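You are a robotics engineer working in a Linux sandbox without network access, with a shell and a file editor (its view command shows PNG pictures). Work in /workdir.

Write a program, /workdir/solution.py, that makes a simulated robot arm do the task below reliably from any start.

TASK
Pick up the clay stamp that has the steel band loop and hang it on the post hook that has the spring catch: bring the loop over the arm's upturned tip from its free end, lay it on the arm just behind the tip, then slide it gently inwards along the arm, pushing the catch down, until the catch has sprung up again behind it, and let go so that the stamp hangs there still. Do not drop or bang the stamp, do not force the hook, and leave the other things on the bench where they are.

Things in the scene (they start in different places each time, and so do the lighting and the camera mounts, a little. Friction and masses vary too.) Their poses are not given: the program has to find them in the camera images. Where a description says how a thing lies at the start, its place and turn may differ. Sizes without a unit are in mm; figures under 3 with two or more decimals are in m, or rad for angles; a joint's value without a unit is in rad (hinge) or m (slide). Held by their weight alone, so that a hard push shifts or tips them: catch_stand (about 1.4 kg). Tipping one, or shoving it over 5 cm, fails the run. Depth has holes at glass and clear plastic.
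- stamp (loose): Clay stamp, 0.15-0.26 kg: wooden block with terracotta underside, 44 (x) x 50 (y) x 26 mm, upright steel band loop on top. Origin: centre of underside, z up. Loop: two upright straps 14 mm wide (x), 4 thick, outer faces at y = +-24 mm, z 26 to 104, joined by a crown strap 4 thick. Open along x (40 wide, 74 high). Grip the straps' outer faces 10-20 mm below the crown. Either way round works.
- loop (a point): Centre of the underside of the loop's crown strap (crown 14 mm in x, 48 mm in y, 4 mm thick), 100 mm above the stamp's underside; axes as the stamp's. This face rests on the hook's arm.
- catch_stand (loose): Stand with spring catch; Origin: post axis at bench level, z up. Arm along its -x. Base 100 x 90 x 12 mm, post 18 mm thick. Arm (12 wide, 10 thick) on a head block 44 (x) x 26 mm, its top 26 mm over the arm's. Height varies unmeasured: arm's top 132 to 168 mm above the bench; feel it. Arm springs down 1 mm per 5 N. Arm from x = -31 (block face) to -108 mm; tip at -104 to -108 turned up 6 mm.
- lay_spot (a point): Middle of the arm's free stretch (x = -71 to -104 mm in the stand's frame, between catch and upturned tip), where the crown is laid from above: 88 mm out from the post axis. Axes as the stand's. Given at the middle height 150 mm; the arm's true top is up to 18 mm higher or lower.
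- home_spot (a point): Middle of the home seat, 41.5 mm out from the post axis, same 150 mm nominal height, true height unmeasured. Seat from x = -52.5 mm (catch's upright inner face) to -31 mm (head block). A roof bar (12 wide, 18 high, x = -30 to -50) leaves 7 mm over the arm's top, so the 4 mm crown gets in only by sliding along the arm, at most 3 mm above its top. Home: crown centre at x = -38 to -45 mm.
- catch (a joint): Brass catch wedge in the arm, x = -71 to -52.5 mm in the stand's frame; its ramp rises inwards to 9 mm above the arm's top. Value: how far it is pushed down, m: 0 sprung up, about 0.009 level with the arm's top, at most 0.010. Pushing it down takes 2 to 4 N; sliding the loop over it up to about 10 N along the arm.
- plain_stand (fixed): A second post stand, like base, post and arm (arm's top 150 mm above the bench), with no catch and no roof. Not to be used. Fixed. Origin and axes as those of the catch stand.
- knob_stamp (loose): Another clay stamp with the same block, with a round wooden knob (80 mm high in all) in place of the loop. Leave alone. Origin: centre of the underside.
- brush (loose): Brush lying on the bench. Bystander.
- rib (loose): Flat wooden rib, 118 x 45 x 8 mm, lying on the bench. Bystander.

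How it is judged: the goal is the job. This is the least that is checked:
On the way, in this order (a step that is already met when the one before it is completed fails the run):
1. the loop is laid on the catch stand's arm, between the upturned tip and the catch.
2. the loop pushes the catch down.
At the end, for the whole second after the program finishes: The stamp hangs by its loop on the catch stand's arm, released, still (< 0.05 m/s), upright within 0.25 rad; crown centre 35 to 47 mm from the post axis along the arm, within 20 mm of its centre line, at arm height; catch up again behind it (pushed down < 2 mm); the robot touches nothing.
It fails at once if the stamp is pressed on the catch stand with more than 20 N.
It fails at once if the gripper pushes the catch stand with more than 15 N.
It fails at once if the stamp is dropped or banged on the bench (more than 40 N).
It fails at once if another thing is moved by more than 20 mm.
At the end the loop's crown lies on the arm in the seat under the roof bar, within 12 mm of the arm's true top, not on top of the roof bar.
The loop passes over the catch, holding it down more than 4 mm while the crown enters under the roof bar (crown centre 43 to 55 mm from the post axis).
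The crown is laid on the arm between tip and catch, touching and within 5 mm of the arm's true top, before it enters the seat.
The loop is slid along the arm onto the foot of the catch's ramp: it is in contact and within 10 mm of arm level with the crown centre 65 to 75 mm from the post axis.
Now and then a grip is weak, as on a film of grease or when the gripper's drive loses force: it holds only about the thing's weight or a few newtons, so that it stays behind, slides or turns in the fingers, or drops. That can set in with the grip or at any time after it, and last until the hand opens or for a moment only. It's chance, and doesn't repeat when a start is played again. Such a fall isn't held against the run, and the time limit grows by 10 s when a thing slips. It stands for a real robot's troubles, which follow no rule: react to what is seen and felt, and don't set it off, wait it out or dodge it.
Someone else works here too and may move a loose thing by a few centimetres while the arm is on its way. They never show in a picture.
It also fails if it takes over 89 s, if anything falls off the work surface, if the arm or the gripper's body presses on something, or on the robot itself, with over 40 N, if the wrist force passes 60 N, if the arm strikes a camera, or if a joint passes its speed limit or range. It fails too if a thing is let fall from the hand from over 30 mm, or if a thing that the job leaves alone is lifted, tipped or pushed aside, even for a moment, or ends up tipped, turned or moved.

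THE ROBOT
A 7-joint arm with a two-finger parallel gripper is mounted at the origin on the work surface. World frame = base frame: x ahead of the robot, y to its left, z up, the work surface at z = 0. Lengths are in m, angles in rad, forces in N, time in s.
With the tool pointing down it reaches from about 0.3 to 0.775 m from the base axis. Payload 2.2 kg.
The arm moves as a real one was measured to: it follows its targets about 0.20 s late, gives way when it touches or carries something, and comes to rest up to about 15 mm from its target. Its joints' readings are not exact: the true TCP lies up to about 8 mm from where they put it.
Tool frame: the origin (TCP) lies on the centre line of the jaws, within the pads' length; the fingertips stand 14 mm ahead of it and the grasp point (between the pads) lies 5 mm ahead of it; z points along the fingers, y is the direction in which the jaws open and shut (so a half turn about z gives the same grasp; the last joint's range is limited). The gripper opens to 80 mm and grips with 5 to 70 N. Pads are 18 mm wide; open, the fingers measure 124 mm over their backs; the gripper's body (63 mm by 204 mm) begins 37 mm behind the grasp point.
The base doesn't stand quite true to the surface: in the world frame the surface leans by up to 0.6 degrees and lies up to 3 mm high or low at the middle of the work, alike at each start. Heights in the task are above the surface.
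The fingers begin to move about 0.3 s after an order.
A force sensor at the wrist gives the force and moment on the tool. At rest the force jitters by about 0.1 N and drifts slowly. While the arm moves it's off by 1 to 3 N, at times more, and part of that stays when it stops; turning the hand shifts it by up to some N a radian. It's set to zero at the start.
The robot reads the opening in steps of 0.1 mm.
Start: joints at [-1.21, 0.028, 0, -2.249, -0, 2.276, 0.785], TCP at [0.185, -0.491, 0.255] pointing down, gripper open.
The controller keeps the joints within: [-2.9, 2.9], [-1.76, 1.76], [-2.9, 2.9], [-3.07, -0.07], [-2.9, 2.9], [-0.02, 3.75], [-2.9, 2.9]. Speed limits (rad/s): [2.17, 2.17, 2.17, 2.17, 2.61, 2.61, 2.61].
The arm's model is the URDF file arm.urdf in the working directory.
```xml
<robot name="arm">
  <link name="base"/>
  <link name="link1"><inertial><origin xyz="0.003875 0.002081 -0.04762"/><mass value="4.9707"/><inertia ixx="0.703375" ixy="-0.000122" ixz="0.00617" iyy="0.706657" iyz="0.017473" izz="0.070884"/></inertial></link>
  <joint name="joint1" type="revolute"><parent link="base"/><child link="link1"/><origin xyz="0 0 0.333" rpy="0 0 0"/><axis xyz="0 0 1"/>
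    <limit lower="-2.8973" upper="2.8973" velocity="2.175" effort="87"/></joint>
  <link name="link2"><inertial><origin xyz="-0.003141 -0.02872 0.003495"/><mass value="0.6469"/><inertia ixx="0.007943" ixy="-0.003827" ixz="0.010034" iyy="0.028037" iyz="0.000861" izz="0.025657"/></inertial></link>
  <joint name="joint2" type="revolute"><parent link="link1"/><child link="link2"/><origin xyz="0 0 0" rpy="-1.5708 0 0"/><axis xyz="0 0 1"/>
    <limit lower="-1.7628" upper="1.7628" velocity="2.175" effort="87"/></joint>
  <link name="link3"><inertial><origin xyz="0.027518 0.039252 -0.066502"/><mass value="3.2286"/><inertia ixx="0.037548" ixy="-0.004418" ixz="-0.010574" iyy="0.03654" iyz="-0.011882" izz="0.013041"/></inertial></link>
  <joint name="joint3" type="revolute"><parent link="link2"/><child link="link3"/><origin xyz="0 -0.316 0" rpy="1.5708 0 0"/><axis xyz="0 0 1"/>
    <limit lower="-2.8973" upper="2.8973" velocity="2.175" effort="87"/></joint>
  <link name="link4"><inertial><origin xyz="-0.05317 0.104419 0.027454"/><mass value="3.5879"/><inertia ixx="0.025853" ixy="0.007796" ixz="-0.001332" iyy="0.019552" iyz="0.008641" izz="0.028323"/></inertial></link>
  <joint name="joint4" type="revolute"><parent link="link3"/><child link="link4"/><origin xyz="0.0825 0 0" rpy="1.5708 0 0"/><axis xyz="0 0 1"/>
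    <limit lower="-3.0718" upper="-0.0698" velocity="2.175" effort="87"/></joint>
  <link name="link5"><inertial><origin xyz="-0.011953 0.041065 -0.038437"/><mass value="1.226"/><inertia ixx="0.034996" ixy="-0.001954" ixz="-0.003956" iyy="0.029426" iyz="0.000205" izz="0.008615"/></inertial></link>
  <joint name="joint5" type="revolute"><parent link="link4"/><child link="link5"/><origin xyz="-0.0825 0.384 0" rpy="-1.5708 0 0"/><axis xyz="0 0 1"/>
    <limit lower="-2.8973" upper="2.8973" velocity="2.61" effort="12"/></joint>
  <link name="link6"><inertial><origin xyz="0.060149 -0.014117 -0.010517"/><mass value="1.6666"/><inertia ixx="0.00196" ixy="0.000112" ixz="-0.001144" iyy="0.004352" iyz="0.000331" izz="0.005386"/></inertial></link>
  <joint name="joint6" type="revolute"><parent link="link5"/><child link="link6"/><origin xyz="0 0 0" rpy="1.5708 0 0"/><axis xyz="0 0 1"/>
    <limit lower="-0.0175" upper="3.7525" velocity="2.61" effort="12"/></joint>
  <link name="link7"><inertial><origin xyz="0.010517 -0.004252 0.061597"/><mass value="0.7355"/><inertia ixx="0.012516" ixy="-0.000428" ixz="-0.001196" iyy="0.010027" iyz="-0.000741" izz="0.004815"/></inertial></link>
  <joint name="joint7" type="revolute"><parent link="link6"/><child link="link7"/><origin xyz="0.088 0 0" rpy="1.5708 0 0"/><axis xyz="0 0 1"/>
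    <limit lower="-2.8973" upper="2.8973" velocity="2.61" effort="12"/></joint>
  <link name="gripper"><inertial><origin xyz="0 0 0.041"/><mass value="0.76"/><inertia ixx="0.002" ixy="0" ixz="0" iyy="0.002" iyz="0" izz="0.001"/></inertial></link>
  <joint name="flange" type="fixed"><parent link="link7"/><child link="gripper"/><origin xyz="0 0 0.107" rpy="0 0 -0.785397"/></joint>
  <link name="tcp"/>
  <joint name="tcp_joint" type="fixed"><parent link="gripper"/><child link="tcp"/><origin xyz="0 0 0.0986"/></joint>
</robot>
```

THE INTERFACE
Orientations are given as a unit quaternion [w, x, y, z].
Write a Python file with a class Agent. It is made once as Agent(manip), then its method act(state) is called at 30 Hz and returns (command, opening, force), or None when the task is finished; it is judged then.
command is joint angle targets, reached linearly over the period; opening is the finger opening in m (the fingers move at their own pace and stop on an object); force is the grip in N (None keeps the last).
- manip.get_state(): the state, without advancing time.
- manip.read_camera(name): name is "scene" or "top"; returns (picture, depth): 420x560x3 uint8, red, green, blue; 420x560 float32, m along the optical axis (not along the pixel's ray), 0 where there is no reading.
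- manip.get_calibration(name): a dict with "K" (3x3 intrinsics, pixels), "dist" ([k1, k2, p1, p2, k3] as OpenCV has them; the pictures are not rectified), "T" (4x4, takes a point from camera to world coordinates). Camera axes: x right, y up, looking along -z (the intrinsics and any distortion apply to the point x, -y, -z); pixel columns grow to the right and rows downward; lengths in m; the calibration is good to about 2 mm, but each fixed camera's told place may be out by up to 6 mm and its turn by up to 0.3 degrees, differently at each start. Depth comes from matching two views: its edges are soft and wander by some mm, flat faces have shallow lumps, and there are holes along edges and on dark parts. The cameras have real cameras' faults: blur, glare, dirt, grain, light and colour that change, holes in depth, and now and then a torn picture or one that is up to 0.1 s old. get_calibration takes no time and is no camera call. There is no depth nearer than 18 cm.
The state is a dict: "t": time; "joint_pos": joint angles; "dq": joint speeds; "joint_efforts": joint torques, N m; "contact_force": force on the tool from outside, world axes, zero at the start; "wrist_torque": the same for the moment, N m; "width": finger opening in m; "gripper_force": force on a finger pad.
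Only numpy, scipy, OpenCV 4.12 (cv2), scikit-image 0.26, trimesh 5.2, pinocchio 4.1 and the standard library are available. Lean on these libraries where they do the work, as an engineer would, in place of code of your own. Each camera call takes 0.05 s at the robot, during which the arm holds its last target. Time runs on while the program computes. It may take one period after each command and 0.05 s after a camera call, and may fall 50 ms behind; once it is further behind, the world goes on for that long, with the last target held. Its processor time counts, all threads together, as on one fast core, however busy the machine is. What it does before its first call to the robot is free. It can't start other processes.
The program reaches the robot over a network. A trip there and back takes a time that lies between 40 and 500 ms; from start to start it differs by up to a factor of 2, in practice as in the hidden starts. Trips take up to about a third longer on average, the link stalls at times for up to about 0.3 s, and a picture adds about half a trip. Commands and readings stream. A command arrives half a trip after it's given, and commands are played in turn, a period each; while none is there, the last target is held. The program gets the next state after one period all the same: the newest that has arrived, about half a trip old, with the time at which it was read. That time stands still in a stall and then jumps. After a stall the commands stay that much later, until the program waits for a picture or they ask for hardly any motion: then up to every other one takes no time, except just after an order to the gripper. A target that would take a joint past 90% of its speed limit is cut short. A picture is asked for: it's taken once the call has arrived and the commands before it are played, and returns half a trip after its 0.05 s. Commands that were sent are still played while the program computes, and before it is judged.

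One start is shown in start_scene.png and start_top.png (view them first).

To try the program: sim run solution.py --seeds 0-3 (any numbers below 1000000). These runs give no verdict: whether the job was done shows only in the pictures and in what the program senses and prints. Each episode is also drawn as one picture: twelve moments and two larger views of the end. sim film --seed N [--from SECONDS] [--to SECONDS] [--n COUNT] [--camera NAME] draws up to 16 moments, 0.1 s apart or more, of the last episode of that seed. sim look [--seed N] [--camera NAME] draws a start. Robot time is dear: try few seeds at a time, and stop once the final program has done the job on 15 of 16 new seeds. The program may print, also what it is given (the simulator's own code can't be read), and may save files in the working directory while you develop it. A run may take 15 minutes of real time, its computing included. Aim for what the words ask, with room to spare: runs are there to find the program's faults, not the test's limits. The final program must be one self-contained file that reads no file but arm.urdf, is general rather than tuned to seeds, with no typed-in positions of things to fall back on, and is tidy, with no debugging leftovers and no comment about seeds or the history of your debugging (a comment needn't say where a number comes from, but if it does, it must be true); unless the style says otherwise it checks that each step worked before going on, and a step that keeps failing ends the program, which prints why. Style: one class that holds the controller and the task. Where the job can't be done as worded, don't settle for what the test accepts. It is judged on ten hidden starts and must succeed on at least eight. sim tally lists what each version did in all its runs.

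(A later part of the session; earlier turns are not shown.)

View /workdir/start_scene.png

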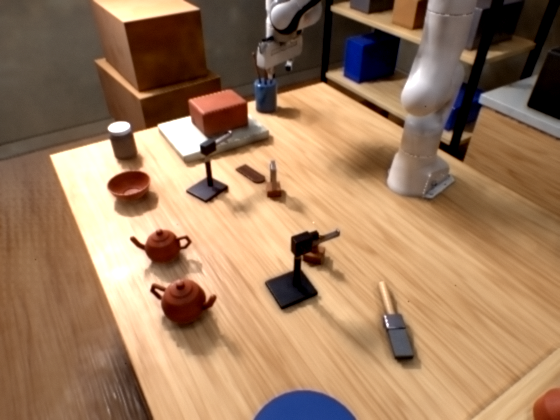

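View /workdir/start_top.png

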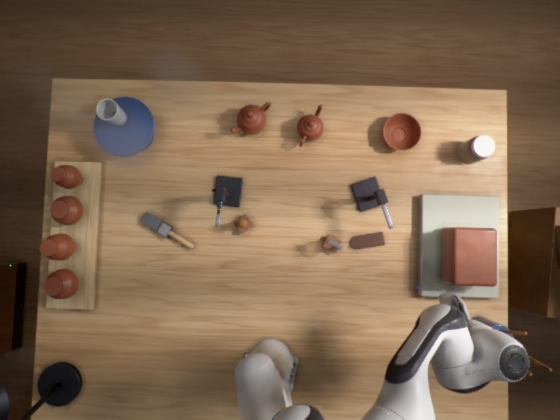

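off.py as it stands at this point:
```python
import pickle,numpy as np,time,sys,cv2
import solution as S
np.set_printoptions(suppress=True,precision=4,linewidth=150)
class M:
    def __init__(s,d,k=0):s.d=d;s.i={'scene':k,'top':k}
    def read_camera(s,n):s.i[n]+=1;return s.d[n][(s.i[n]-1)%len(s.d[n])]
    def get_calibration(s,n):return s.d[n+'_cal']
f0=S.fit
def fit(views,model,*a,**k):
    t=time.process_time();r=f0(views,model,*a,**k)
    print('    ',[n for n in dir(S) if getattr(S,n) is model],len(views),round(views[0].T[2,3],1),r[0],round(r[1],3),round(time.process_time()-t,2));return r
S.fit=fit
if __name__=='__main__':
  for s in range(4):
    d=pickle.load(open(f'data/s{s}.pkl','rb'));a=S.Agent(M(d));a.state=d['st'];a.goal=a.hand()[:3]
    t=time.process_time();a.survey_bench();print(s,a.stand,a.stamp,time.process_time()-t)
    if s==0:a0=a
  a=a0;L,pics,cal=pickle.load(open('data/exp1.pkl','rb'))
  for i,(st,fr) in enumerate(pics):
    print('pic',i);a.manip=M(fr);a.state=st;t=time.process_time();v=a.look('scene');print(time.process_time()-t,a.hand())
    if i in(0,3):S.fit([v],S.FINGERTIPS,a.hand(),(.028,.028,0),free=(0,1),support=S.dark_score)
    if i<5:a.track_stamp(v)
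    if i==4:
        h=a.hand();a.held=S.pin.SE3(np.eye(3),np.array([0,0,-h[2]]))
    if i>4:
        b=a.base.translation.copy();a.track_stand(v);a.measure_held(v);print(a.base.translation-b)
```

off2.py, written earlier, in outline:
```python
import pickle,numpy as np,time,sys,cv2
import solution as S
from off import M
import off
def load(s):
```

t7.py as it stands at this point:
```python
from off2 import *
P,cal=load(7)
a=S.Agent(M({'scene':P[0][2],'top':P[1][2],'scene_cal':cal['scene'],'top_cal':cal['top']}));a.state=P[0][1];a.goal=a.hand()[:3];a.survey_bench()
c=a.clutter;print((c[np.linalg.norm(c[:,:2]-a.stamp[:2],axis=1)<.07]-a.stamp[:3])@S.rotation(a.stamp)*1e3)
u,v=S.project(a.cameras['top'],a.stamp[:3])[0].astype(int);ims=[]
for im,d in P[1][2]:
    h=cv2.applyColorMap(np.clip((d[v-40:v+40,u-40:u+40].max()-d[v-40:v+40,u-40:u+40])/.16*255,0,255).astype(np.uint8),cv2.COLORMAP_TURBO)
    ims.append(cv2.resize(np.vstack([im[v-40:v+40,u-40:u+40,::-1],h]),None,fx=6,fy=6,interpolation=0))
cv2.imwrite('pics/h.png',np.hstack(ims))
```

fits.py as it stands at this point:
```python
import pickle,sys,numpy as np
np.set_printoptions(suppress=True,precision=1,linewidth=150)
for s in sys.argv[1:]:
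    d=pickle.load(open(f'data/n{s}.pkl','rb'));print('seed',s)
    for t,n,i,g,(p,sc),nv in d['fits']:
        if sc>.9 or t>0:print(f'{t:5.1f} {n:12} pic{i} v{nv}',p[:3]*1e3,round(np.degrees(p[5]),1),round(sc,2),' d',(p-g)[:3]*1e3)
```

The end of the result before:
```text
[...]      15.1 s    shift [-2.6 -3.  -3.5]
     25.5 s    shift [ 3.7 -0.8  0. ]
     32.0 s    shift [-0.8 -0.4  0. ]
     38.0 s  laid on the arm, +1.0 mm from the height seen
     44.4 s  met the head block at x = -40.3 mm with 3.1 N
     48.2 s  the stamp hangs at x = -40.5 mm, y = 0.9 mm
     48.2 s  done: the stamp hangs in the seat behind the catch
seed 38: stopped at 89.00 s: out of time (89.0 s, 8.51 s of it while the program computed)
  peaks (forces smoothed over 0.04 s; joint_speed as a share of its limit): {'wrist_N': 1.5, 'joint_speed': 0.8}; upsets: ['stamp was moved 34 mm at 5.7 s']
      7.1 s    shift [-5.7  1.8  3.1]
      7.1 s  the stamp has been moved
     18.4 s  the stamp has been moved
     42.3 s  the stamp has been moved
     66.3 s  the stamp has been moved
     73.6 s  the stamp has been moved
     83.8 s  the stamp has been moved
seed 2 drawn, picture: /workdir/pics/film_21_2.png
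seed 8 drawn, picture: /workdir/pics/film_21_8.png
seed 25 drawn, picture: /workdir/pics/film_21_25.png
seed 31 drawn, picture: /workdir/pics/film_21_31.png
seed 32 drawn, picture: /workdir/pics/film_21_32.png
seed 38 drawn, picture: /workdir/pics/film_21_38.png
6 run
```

```bash
cd /workdir; python fits.py 25 | grep -v "^  0.0 [CP].*pic1 v1 .*xx" | grep -v STAMP; cat > ov.py <<'E'
import pickle,numpy as np,cv2,sys,solution as S
from off import M
import off
S.fit=off.f0
def view(d,i):
    n,st,T,h=d['pics'][i];z=np.load(d['fn'][:-4]+f'_{i}.npz');fr=[(a,b.astype(np.float32)/1e4) for a,b in zip(z['im'],z['dep'])]
    a=S.Agent(M({n:fr,n+'_cal':dict(d['cal'][n],T=T)}));v=a.look(n)
    v.im=cv2.remap(np.median(z['im'],0).astype(np.uint8),*a.cameras[n].maps,cv2.INTER_CUBIC);return v
def draw(v,model,pose,w=40,sz=400,txt=''):
    sh=S.outline(v,model,pose);uv=S.project(v,S.place(sh.edges,pose[None]))[0][0];c=((uv.min(0)+uv.max(0))/2).astype(int);f=sz/2/w
    im=cv2.resize(cv2.getRectSubPix(v.im,(2*w,2*w),(c[0]-.5,c[1]-.5))[...,::-1],(sz,sz),interpolation=cv2.INTER_CUBIC)
    for p in (uv-c+w+.5)*f: cv2.circle(im,(int(p[0]),int(p[1])),1,(0,255,0),-1)
    cv2.putText(im,txt,(4,18),0,.6,(255,0,0),2);return im
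def grid(ims,n=4):
    ims=ims+[ims[0]*0]*(-len(ims)%n);cv2.imwrite('pics/h.png',np.vstack([np.hstack(ims[i:i+n]) for i in range(0,len(ims),n)]))
if __name__=='__main__':
    ims=[]
    for s in sys.argv[2:]:
        d=pickle.load(open(f'data/n{s}.pkl','rb'))
        for t,n,i,g,(p,sc),nv in d['fits']:
            if n==sys.argv[1] and t>0:ims.append(draw(view(d,i),getattr(S,n),p,txt=f'{s} t{t:.1f} {sc:.2f}'))
    grid(ims)
E
python ov.py FINGERTIPS 2 8 25 31 32
```

View /workdir/pics/h.png

View /workdir/pics/film_21_38.png

```text
seed 25
  0.0 CATCH_STAND  pic1 v1 [ 607.2 -340.6  -11.9] 13.0 1.9  d [-1.7 -0.2  0. ]
  0.0 CATCH_STAND  pic1 v1 [ 603.6 -343.2  -11.8] 13.4 2.07  d [-3.6 -2.6  0.1]
  0.0 PLAIN_STAND  pic1 v1 [ 602.6 -343.     0. ] 11.8 2.34  d [-0.9  0.1  0. ]
  0.0 CATCH_STAND  pic1 v1 [ 607.  -340.5  -11.8] 13.1 1.89  d [-0.2  0.1  0. ]
  0.0 PLAIN_STAND  pic1 v1 [ 607.1 -339.9    0. ] 11.6 2.02  d [-0.1  0.7  0. ]
  0.0 CATCH_STAND  pic1 v1 [612.2 106.1  -6.6] -4.9 1.54  d [-7.8  0.9  0. ]
  0.0 CATCH_STAND  pic1 v1 [611.6 101.4  -9.6] -5.6 2.11  d [-0.6 -4.7 -2.9]
  0.0 PLAIN_STAND  pic1 v1 [613.  101.1   0. ] -5.7 1.89  d [ 1.5 -0.3  0. ]
  0.0 CATCH_STAND  pic1 v1 [612.6 106.1  -9.6] -5.4 1.57  d [ 0.3 -0.   0. ]
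  0.0 PLAIN_STAND  pic1 v1 [612.2 105.9   0. ] -4.8 1.56  d [-0.  -0.2  0. ]
  7.4 FINGERTIPS   pic2 v1 [523.8 203.2 224. ] 52.6 1.73  d [-12.6  -0.5   0. ]
  7.4 CATCH_STAND  pic2 v1 [611.6 101.1  -9.6] -5.2 2.23  d [ 0.  -0.3  0. ]
  7.4 CATCH_STAND  pic2 v1 [611.6 101.1  -9.6] -5.2 2.23  d [ 0.  -0.3  0. ]
 24.8 CATCH_STAND  pic5 v1 [615.4 101.   -9.6] -5.2 2.36  d [ 3.8 -0.4  0. ]
 24.8 CATCH_STAND  pic5 v1 [615.4 101.   -9.6] -5.2 2.36  d [ 3.8 -0.4  0. ]
 43.9 CATCH_STAND  pic8 v1 [610.8 101.   -9.6] -5.3 2.29  d [-4.5 -0.   0. ]
 43.9 CATCH_STAND  pic8 v1 [610.8 101.   -9.6] -5.4 2.28  d [-4.6 -0.   0. ]
 50.0 CATCH_STAND  pic9 v1 [611.9 101.4  -9.6] -6.0 2.31  d [1.  0.4 0. ]
 50.0 CATCH_STAND  pic9 v1 [611.9 101.4  -9.6] -6.0 2.31  d [1.  0.4 0. ]
 64.1 CATCH_STAND  pic10 v1 [613.1 101.6  -9.6] -5.4 2.25  d [2.2 0.6 0. ]
 64.1 CATCH_STAND  pic10 v1 [613.1 101.6  -9.6] -5.4 2.25  d [2.2 0.6 0. ]
```

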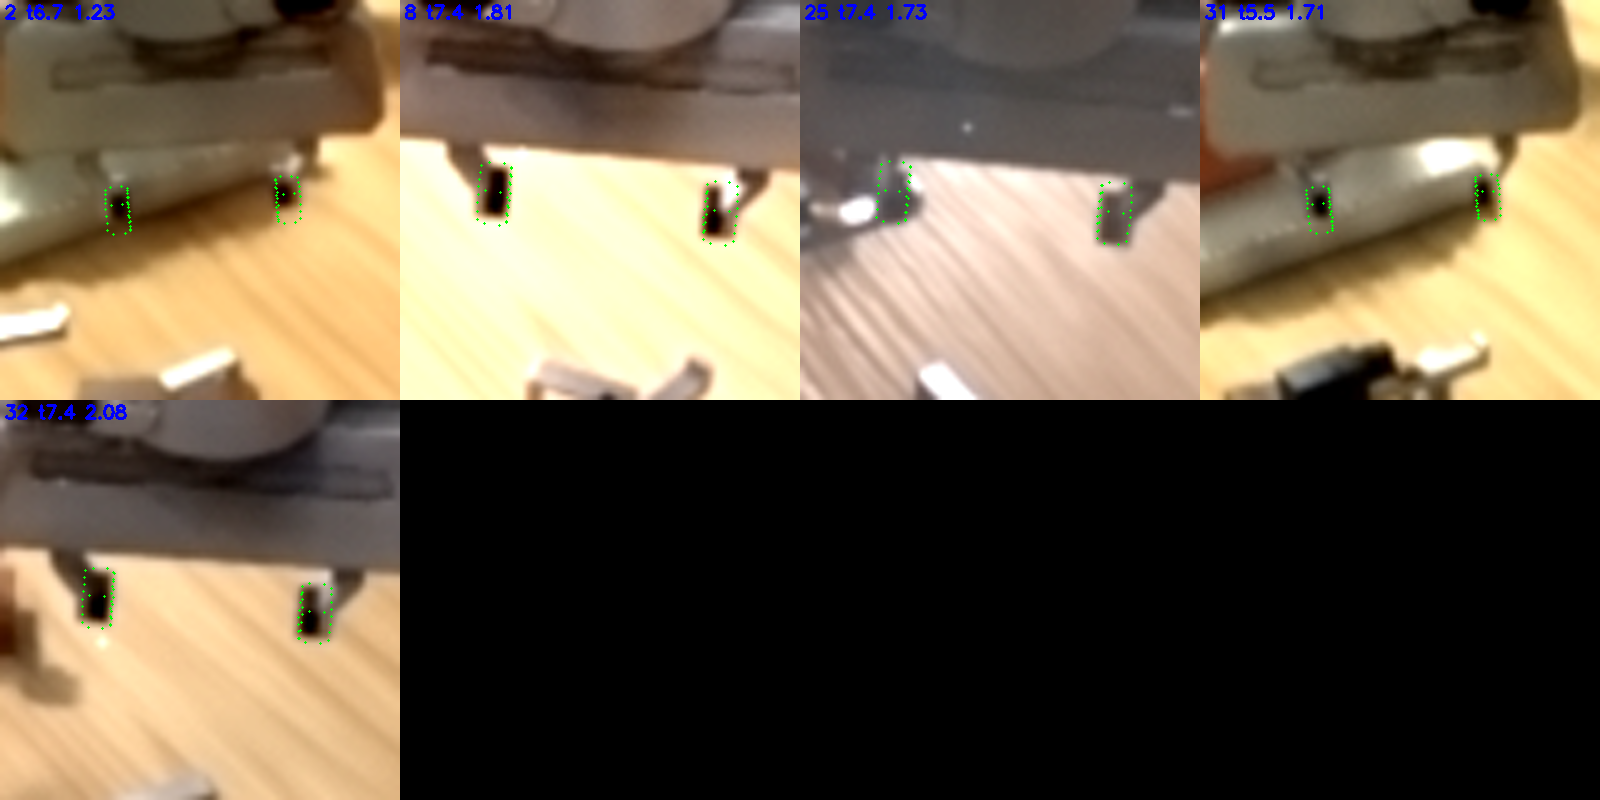

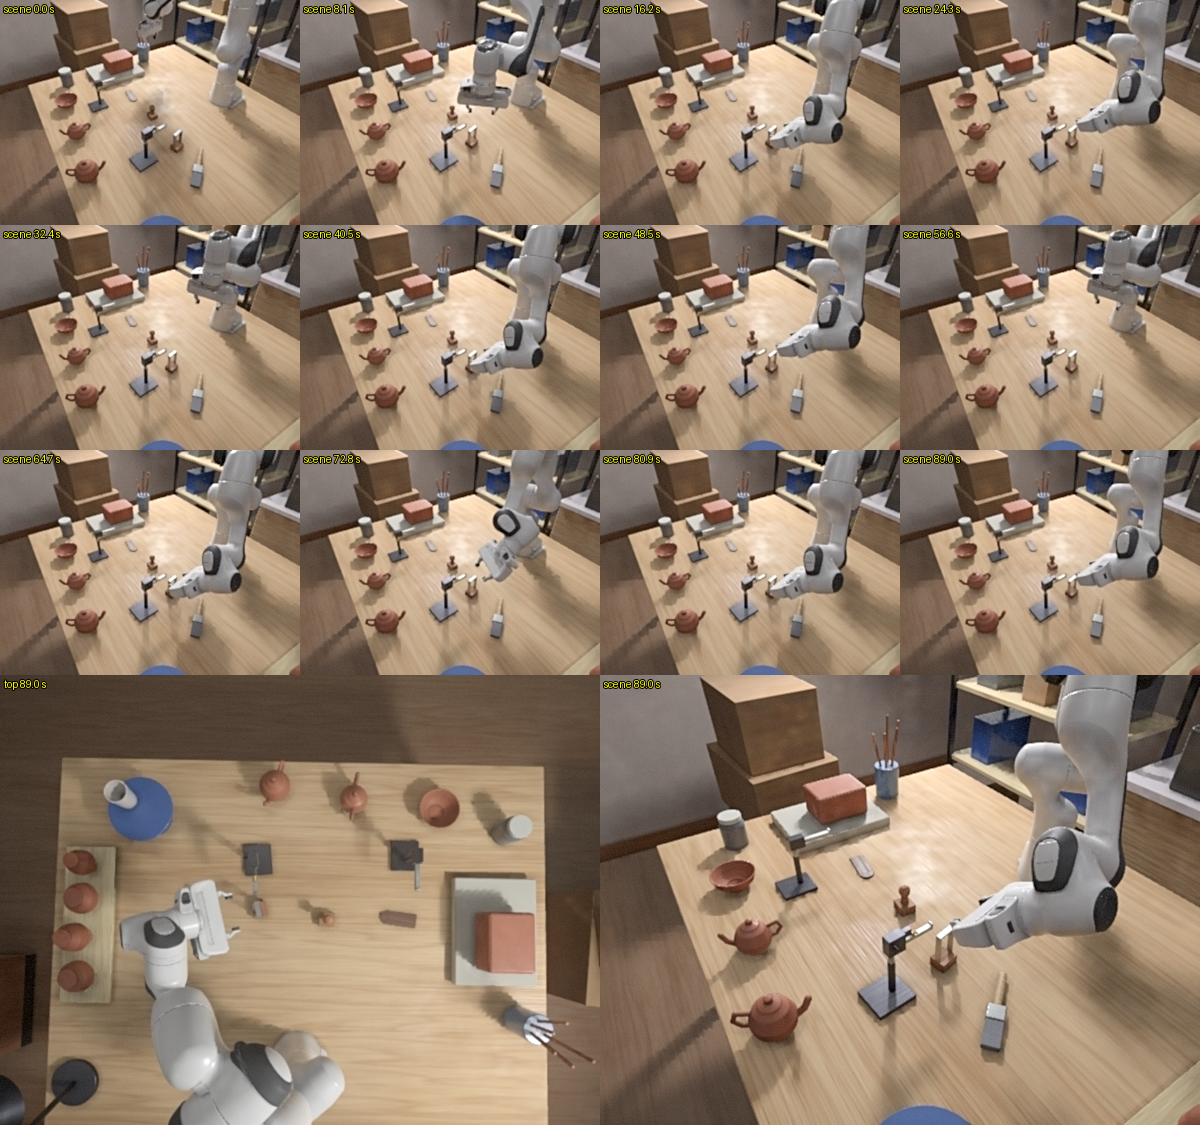

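```bash
cd /workdir; cat > t8.py <<'E'
from ov import *
from off2 import load
np.set_printoptions(suppress=True,precision=1,linewidth=200)
for s in(25,32,2):
    d=pickle.load(open(f'data/n{s}.pkl','rb'));ref=None;out=[]
    for i,(n,st,T,h) in enumerate(d['pics']):
        if n!='scene':continue
        r=[]
        for im in np.load(d['fn'][:-4]+f'_{i}.npz')['im']:
            g=cv2.cvtColor(im,cv2.COLOR_RGB2GRAY).astype(np.float32)[:256,:200]
            if ref is None:ref=g.copy()
            r+=cv2.phaseCorrelate(ref.copy(),g,cv2.createHanningWindow((200,256),cv2.CV_32F))[0]
        print(s,round(st['t'],1),np.array(r))
# hand shape from runs with a clean fingertip fit
H=[];ims=[]
for s,sh in((0,[-16,-.8,-1.6]),(1,[-3.3,.9,-.6]),(3,[-5.4,2.2,-3.8]),(4,[-6.6,4.9,-2.6]),(5,[-3.3,-.6,-2.8]),(6,[1.2,2.1,-2.2]),(7,[-10.2,7.1,-1.8]),(9,[-7.9,3.7,-1.1])):
    P,cal=load(s);n,st,fr,T,h=P[2];a=S.Agent(M({n:fr,n+'_cal':dict(cal[n],T=T)}));v=a.look(n);v.im=cv2.remap(np.median([f[0] for f in fr],0).astype(np.uint8),*a.cameras[n].maps,cv2.INTER_CUBIC)
    H.append((s,v,h.copy(),np.array(sh)/1e3));h=h.copy();h[:3]+=np.array(sh)/1e3
    if (T[:3,3]-h[:3])@S.rotation(h)[:,0]<0:h[5]+=np.pi;h[3:5]*=-1
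    L=(S.point_cloud(v).reshape(-1,3)-h[:3])@S.rotation(h)*1e3
    print(s,round(np.degrees(H[-1][2][5])),[np.array([np.nanmedian(L[(abs(abs(L[:,1])-y)<15)&(abs(L[:,2]-z)<4)&(abs(L[:,0])<50),0]) for z in(45,55,65,75,85)]) for y in(15,45,75)])
    yy,zz=np.meshgrid(np.arange(-125,125,.4),np.arange(110,-35,-.4));uv=S.project(v,np.stack([yy*0+10,yy,zz],-1)/1e3@S.rotation(h).T+h[:3])[0]
    im=cv2.remap(v.im,uv,None,cv2.INTER_CUBIC)[...,::-1].copy()
    for z in range(-20,110,10):im[int((110-z)/.4),::6]=(0,255,0) if z else (0,0,255)
    for y in range(-120,121,20):im[::6,int((y+125)/.4)]=(0,255,0)
    ims.append(im)
grid(ims,3);pickle.dump(H,open('data/H.pkl','wb'))
E
python t8.py
```

View /workdir/pics/h.png

```text
25 0.0 [ 0.  0. -0. -0. -0. -0.]
25 7.4 [-0.  -0.1 -0.1 -0.1 -0.1 -0. ]
25 10.9 [-0.1 -0.1 -0.1 -0.1  0.  -0. ]
25 14.2 [-0.1 -0.1 -0.1 -0.  -0.1 -0. ]
25 24.8 [-0.1 -0.  -0.1 -0.  -0.  -0. ]
25 28.7 [-0.  -0.  -0.  -0.1 -0.1 -0. ]
25 36.1 [-0.  -0.  -0.1 -0.  -0.1 -0. ]
25 42.9 [-0.  -0.1 -0.1 -0.1 -0.  -0. ]
25 49.1 [-0.   0.  -0.1 -0.  -0.  -0.1]
25 64.1 [-0.1 -0.  -0.1 -0.1 -0.1 -0.1]
32 0.0 [ 0. -0. -0. -0. -0.  0.]
32 7.4 [-0.1 -0.  -0.  -0.1 -0.  -0. ]
32 10.8 [-0.  -0.  -0.1 -0.  -0.1 -0. ]
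32 17.8 [-0. -0. -0.  0. -0. -0.]
32 24.4 [-0.1 -0.  -0.  -0.  -0.  -0. ]
32 30.9 [-0. -0. -0. -0. -0. -0.]
32 48.2 [-0. -0. -0. -0. -0. -0.]
2 0.0 [ 0.  0. -0. -0. -0. -0.]
2 6.7 [-0. -0. -0. -0. -0. -0.]
2 12.3 [-0.1 -0.  -0.1 -0.  -0.  -0. ]
2 15.1 [-0.  -0.  -0.1 -0.1 -0.  -0. ]
2 18.5 [-0.  -0.  -0.1 -0.2 -0.  -0.1]
2 28.8 [-0.  -0.1 -0.  -0.  -0.  -0. ]
2 35.0 [-0.  -0.  -0.1 -0.1 -0.1 -0.1]
2 42.9 [-0.  -0.1 -0.1 -0.1 -0.1 -0.1]
2 50.5 [-0.  -0.1 -0.   0.  -0.1 -0.1]
2 56.6 [-0.  -0.1 -0.1 -0.  -0.  -0.1]
2 71.6 [-0.  -0.1 -0.1 -0.2 -0.  -0. ]
0 53 [array([19.7, 19.7, 18.2, 17.3, 19.2]), array([20.4, 19.4, 18.9, 18.2, 17.7]), array([17.9, 19.6, 18.9, 19.4, 20.2])]
1 63 [array([18.7, 18.9, 18.2, 17.3, 17.5]), array([18.5, 18.2, 17.8, 16.2, 15.6]), array([16.1, 17.2, 18.5, 19.2, 18.4])]
3 58 [array([20.5, 20.4, 20.1, 19.2, 23.6]), array([20.6, 20.4, 20.3, 18.2, 19.7]), array([20.4, 20.9, 20.4, 20.7, 21.6])]
4 58 [array([18.7, 20.2, 19.9, 18.7, 21.6]), array([18.3, 18.9, 18.2, 17.5, 19.2]), array([16.3, 19.8, 19. , 18.5, 19.2])]
5 62 [array([21.9, 22.2, 22.3, 21.5, 25.2]), array([19. , 20.1, 20.6, 19.4, 21.6]), array([21.5, 22.3, 22.1, 21.2, 22.2])]
6 -110 [array([21.6, 23.7, 23.6, 22. , 23.7]), array([22.9, 24.6, 21.8, 20.6, 21.4]), array([18.8, 21.8, 23.7, 23.6, 22.8])]
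7 49 [array([19.5, 19.1, 17.4, 16.5, 19.4]), array([19.3, 19.2, 19. , 16.7, 17.9]), array([18.6, 19.3, 18.8, 18.2, 20.2])]
9 -112 [array([14.2, 17.7, 18.6, 19.2, 21.1]), array([18.2, 20.4, 21.4, 18.6, 18.2]), array([17.2, 19.5, 20.2, 18. , 16.3])]
```

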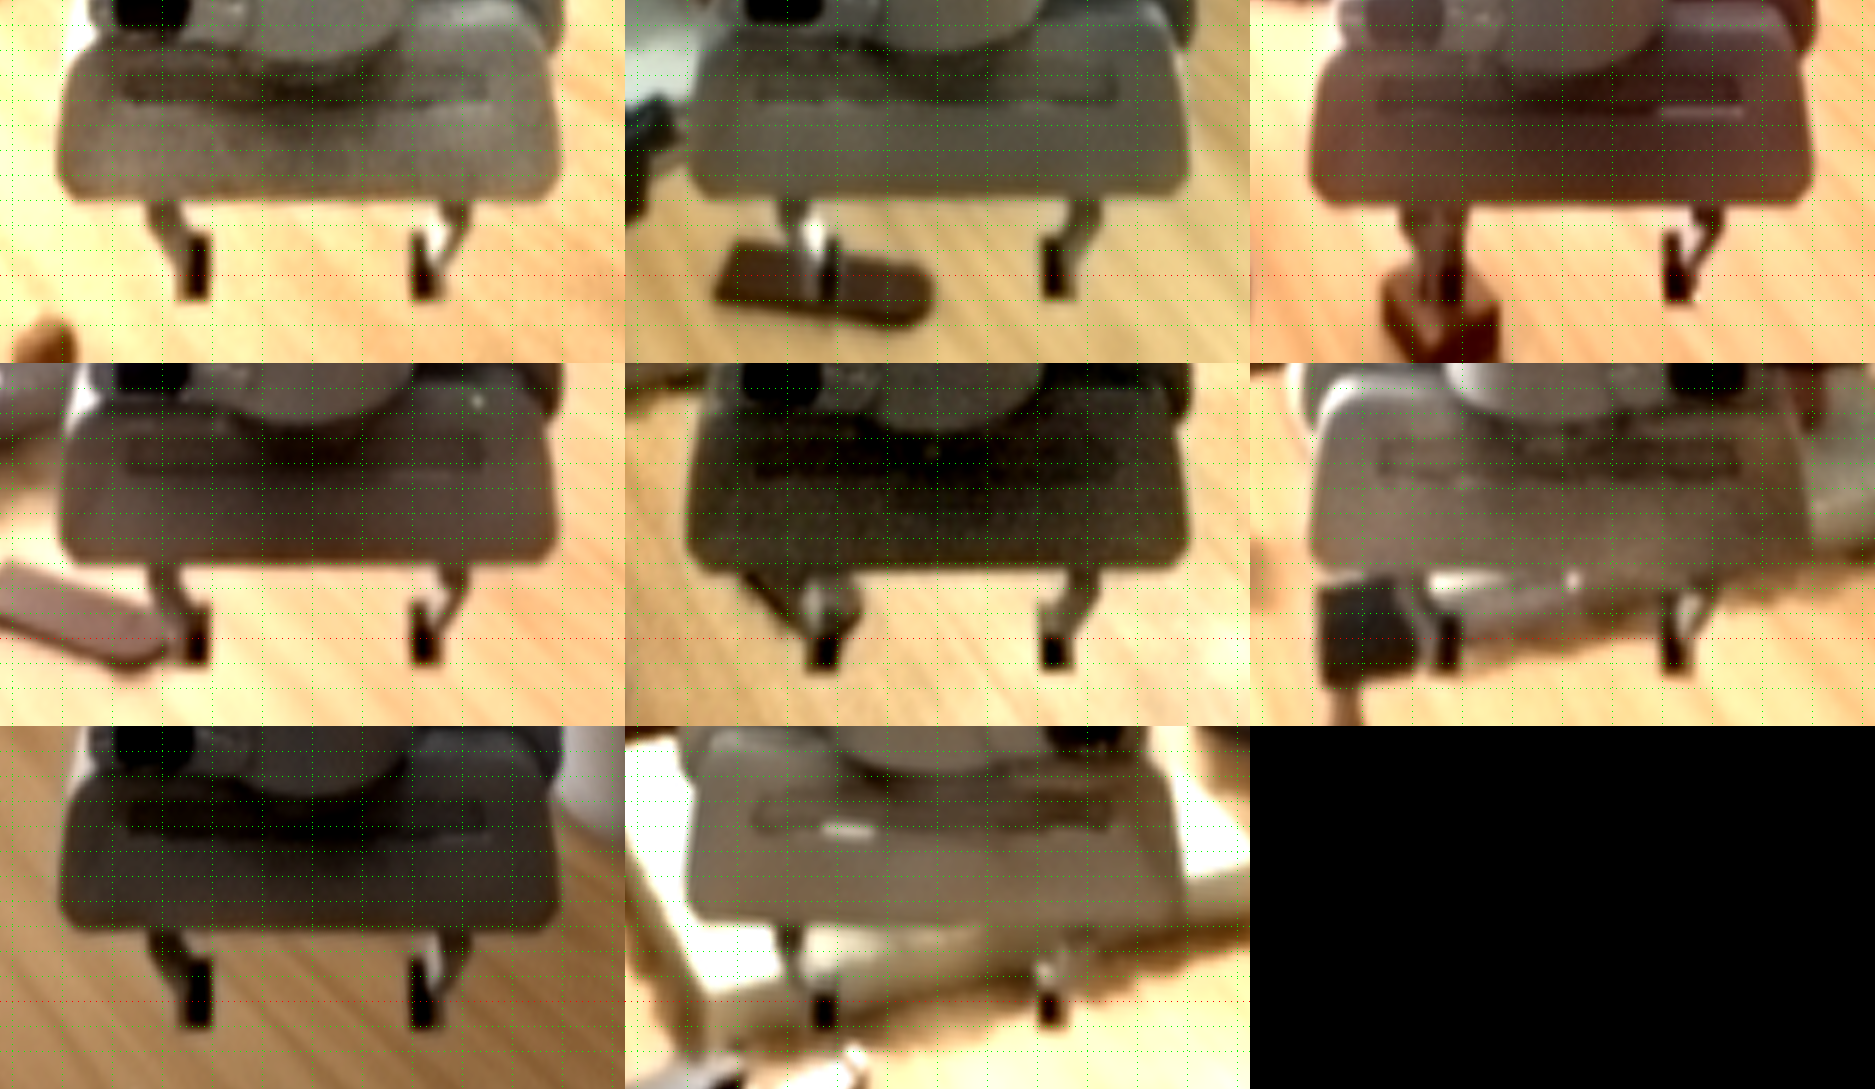

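```bash
cd /workdir; cat > t9.py <<'E'
from ov import *
np.set_printoptions(suppress=True,precision=1,linewidth=200)
H=pickle.load(open('data/H.pkl','rb'))
for s,sh in((2,[-1.9,17.1,-.3]),(8,[2.2,7,-2.9]),(25,[-15.3,-3.9,-4]),(31,[2.7,11.8,-1.2]),(32,[-11.2,3.6,-2.7])):
    d=pickle.load(open(f'data/n{s}.pkl','rb'));H.append((s,view(d,2),d['pics'][2][3],np.array(sh)/1e3))
def reblur(v,sg):
    g=cv2.GaussianBlur(v.im.astype(np.float32)*np.float32(128/v.im.mean()),(0,0),sg);v.slopes=[cv2.Scharr(g,-1,*o)/32 for o in((1,0),(0,1))]
M_=S.make_model((-9,9,40,51,-13,2),(-9,9,-51,-40,-13,2),(-19,19,-100,100,35,120));TOP=S.make_model((-22,22,-110,110,75,300))
for sg in(.5,.9):
  ims=[];E=[]
  for s,v,h,sh in H:
    reblur(v,sg)
    p,sc=S.fit([v],M_,h,(.03,.03,0),free=(0,1),others=[(TOP,h)],support=S.dark_score)
    o=S.outline(v,M_,p,[(TOP,p)]);g=S.depth_gaps(o,p[None])[0,(o.faces[:,2]>.045)&(abs(o.faces[:,1])<.09)];sight=S.line_of_sight(v,p[:3])
    p[:3]+=sight*np.nanmedian(g);E.append((p-h)[:3]-sh);print(sg,s,round(sc,2),(p-h)[:3]*1e3,E[-1]*1e3,np.isfinite(g).sum());ims.append(draw(v,M_,p,60,450,str(s)))
grid(ims)
for sg in(.5,.8,1.1):
  out=[]
  for s in(2,8,25,31,32):
    d=pickle.load(open(f'data/n{s}.pkl','rb'));R=[]
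    for i,(n,st,T,h) in enumerate(d['pics']):
        if n=='scene':
            v=view(d,i);reblur(v,sg);p=S.fit([v],S.CATCH_STAND,d['stand'],(.004,.004,.004),free=(0,1,2,5),others=[(S.HAND,h),(S.POST,d['stand'])])[0];R.append(np.r_[p[:3]*1e3,p[5]*88])
    out.append(np.std(R,0));print(sg,s,np.mean(R,0),out[-1])
  print(np.mean(out,0).round(2).tolist())
E
OMP_NUM_THREADS=1 python t9.py
```

View /workdir/pics/h.png

```text
0.5 0 1.77 [-14.3  -1.5   0.3] [ 1.7 -0.7  1.9] 104
0.5 1 1.45 [-3.9  0.3  0.7] [-0.6 -0.6  1.3] 104
0.5 3 1.8 [-4.6  3.8 -1.4] [0.8 1.6 2.4] 104
0.5 4 1.52 [-5.9  4.8 -1.9] [ 0.7 -0.1  0.7] 104
0.5 5 1.93 [-1.9  1.4 -2.3] [1.4 2.  0.5] 104
0.5 6 0.91 [ 3.2  5.3 -1.6] [2.  3.2 0.6] 104
0.5 7 1.83 [-9.3  6.3 -1. ] [ 0.9 -0.8  0.8] 104
0.5 9 1.31 [-7.7  3.7  0.2] [0.2 0.  1.3] 104
0.5 2 0.88 [-6.3  5.4 -0.1] [ -4.4 -11.7   0.2] 104
0.5 8 1.29 [ 0.8  4.9 -2.8] [-1.4 -2.1  0.1] 104
0.5 25 1.8 [-12.4  -1.   -2. ] [2.9 2.9 2. ] 104
0.5 31 1.24 [-3.2 -1.2 -1.4] [ -5.9 -13.   -0.2] 104
0.5 32 1.72 [-10.4   2.8  -1.4] [ 0.8 -0.8  1.3] 104
0.9 0 1.59 [-14.3  -1.5   0.3] [ 1.7 -0.7  1.9] 104
0.9 1 1.3 [-4.3  0.7  0.6] [-1.  -0.2  1.2] 104
0.9 3 1.65 [-4.8  3.8 -1.4] [0.6 1.6 2.4] 104
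0.9 4 1.7 [-5.7  4.8 -1.8] [ 0.9 -0.1  0.8] 104
0.9 5 1.79 [-2.1  1.3 -2. ] [1.2 1.9 0.8] 104
0.9 6 0.8 [ 3.   5.3 -2. ] [1.8 3.2 0.2] 104
0.9 7 1.7 [-9.1  6.  -1.2] [ 1.1 -1.1  0.6] 104
0.9 9 1.14 [-7.7  3.7  0.6] [0.2 0.  1.7] 104
0.9 2 0.74 [-6.2  5.3  0.9] [ -4.3 -11.8   1.2] 104
0.9 8 1.21 [ 0.7  4.9 -2.8] [-1.5 -2.1  0.1] 104
0.9 25 1.68 [-12.3  -1.2  -1.8] [3.  2.7 2.2] 104
0.9 31 1.1 [-3.2 -1.  -1.2] [ -5.9 -12.8   0. ] 104
0.9 32 1.56 [-10.4   2.8  -1.4] [ 0.8 -0.8  1.3] 104
0.5 2 [649.4 189.1   5.3 -24.6] [0.1 0.2 0.4 0.4]
0.5 8 [604.5 271.9  -1.7  18.6] [0.2 0.2 0.3 0.2]
0.5 25 [611.7 101.  -10.3  -7.9] [1.4 0.3 0.5 0.4]
0.5 31 [ 543.9 -157.5   -8.7    1. ] [0.2 0.2 0.3 0.4]
0.5 32 [601.4 -75.8  -3.   -9. ] [0.2 0.3 0.5 0.9]
[0.41, 0.23, 0.39, 0.45]
0.8 2 [649.6 189.1   5.3 -24.6] [0.1 0.2 0.4 0.3]
0.8 8 [604.4 271.7  -2.1  18.5] [0.1 0.1 0.4 0.3]
0.8 25 [612.6 101.6  -9.4  -8.5] [1.2 0.4 1.1 0.7]
0.8 31 [ 544.  -157.1   -8.5    1.3] [0.1 0.2 0.4 0.4]
0.8 32 [602.7 -74.9  -2.   -9.4] [0.7 0.4 0.5 0.4]
[0.44, 0.28, 0.55, 0.45]
1.1 2 [649.8 189.1   5.1 -24.7] [0.2 0.3 0.7 0.5]
1.1 8 [604.4 271.8  -1.9  18.4] [0.1 0.1 0.5 0.4]
1.1 25 [613.5 101.9  -8.9  -9. ] [1.  0.2 1.2 0.4]
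1.1 31 [ 544.3 -156.8   -8.6    2. ] [0.1 0.1 0.2 0.3]
1.1 32 [603.1 -73.7  -0.9 -11.8] [0.3 0.6 0.7 2.4]
[0.36, 0.27, 0.64, 0.83]
```

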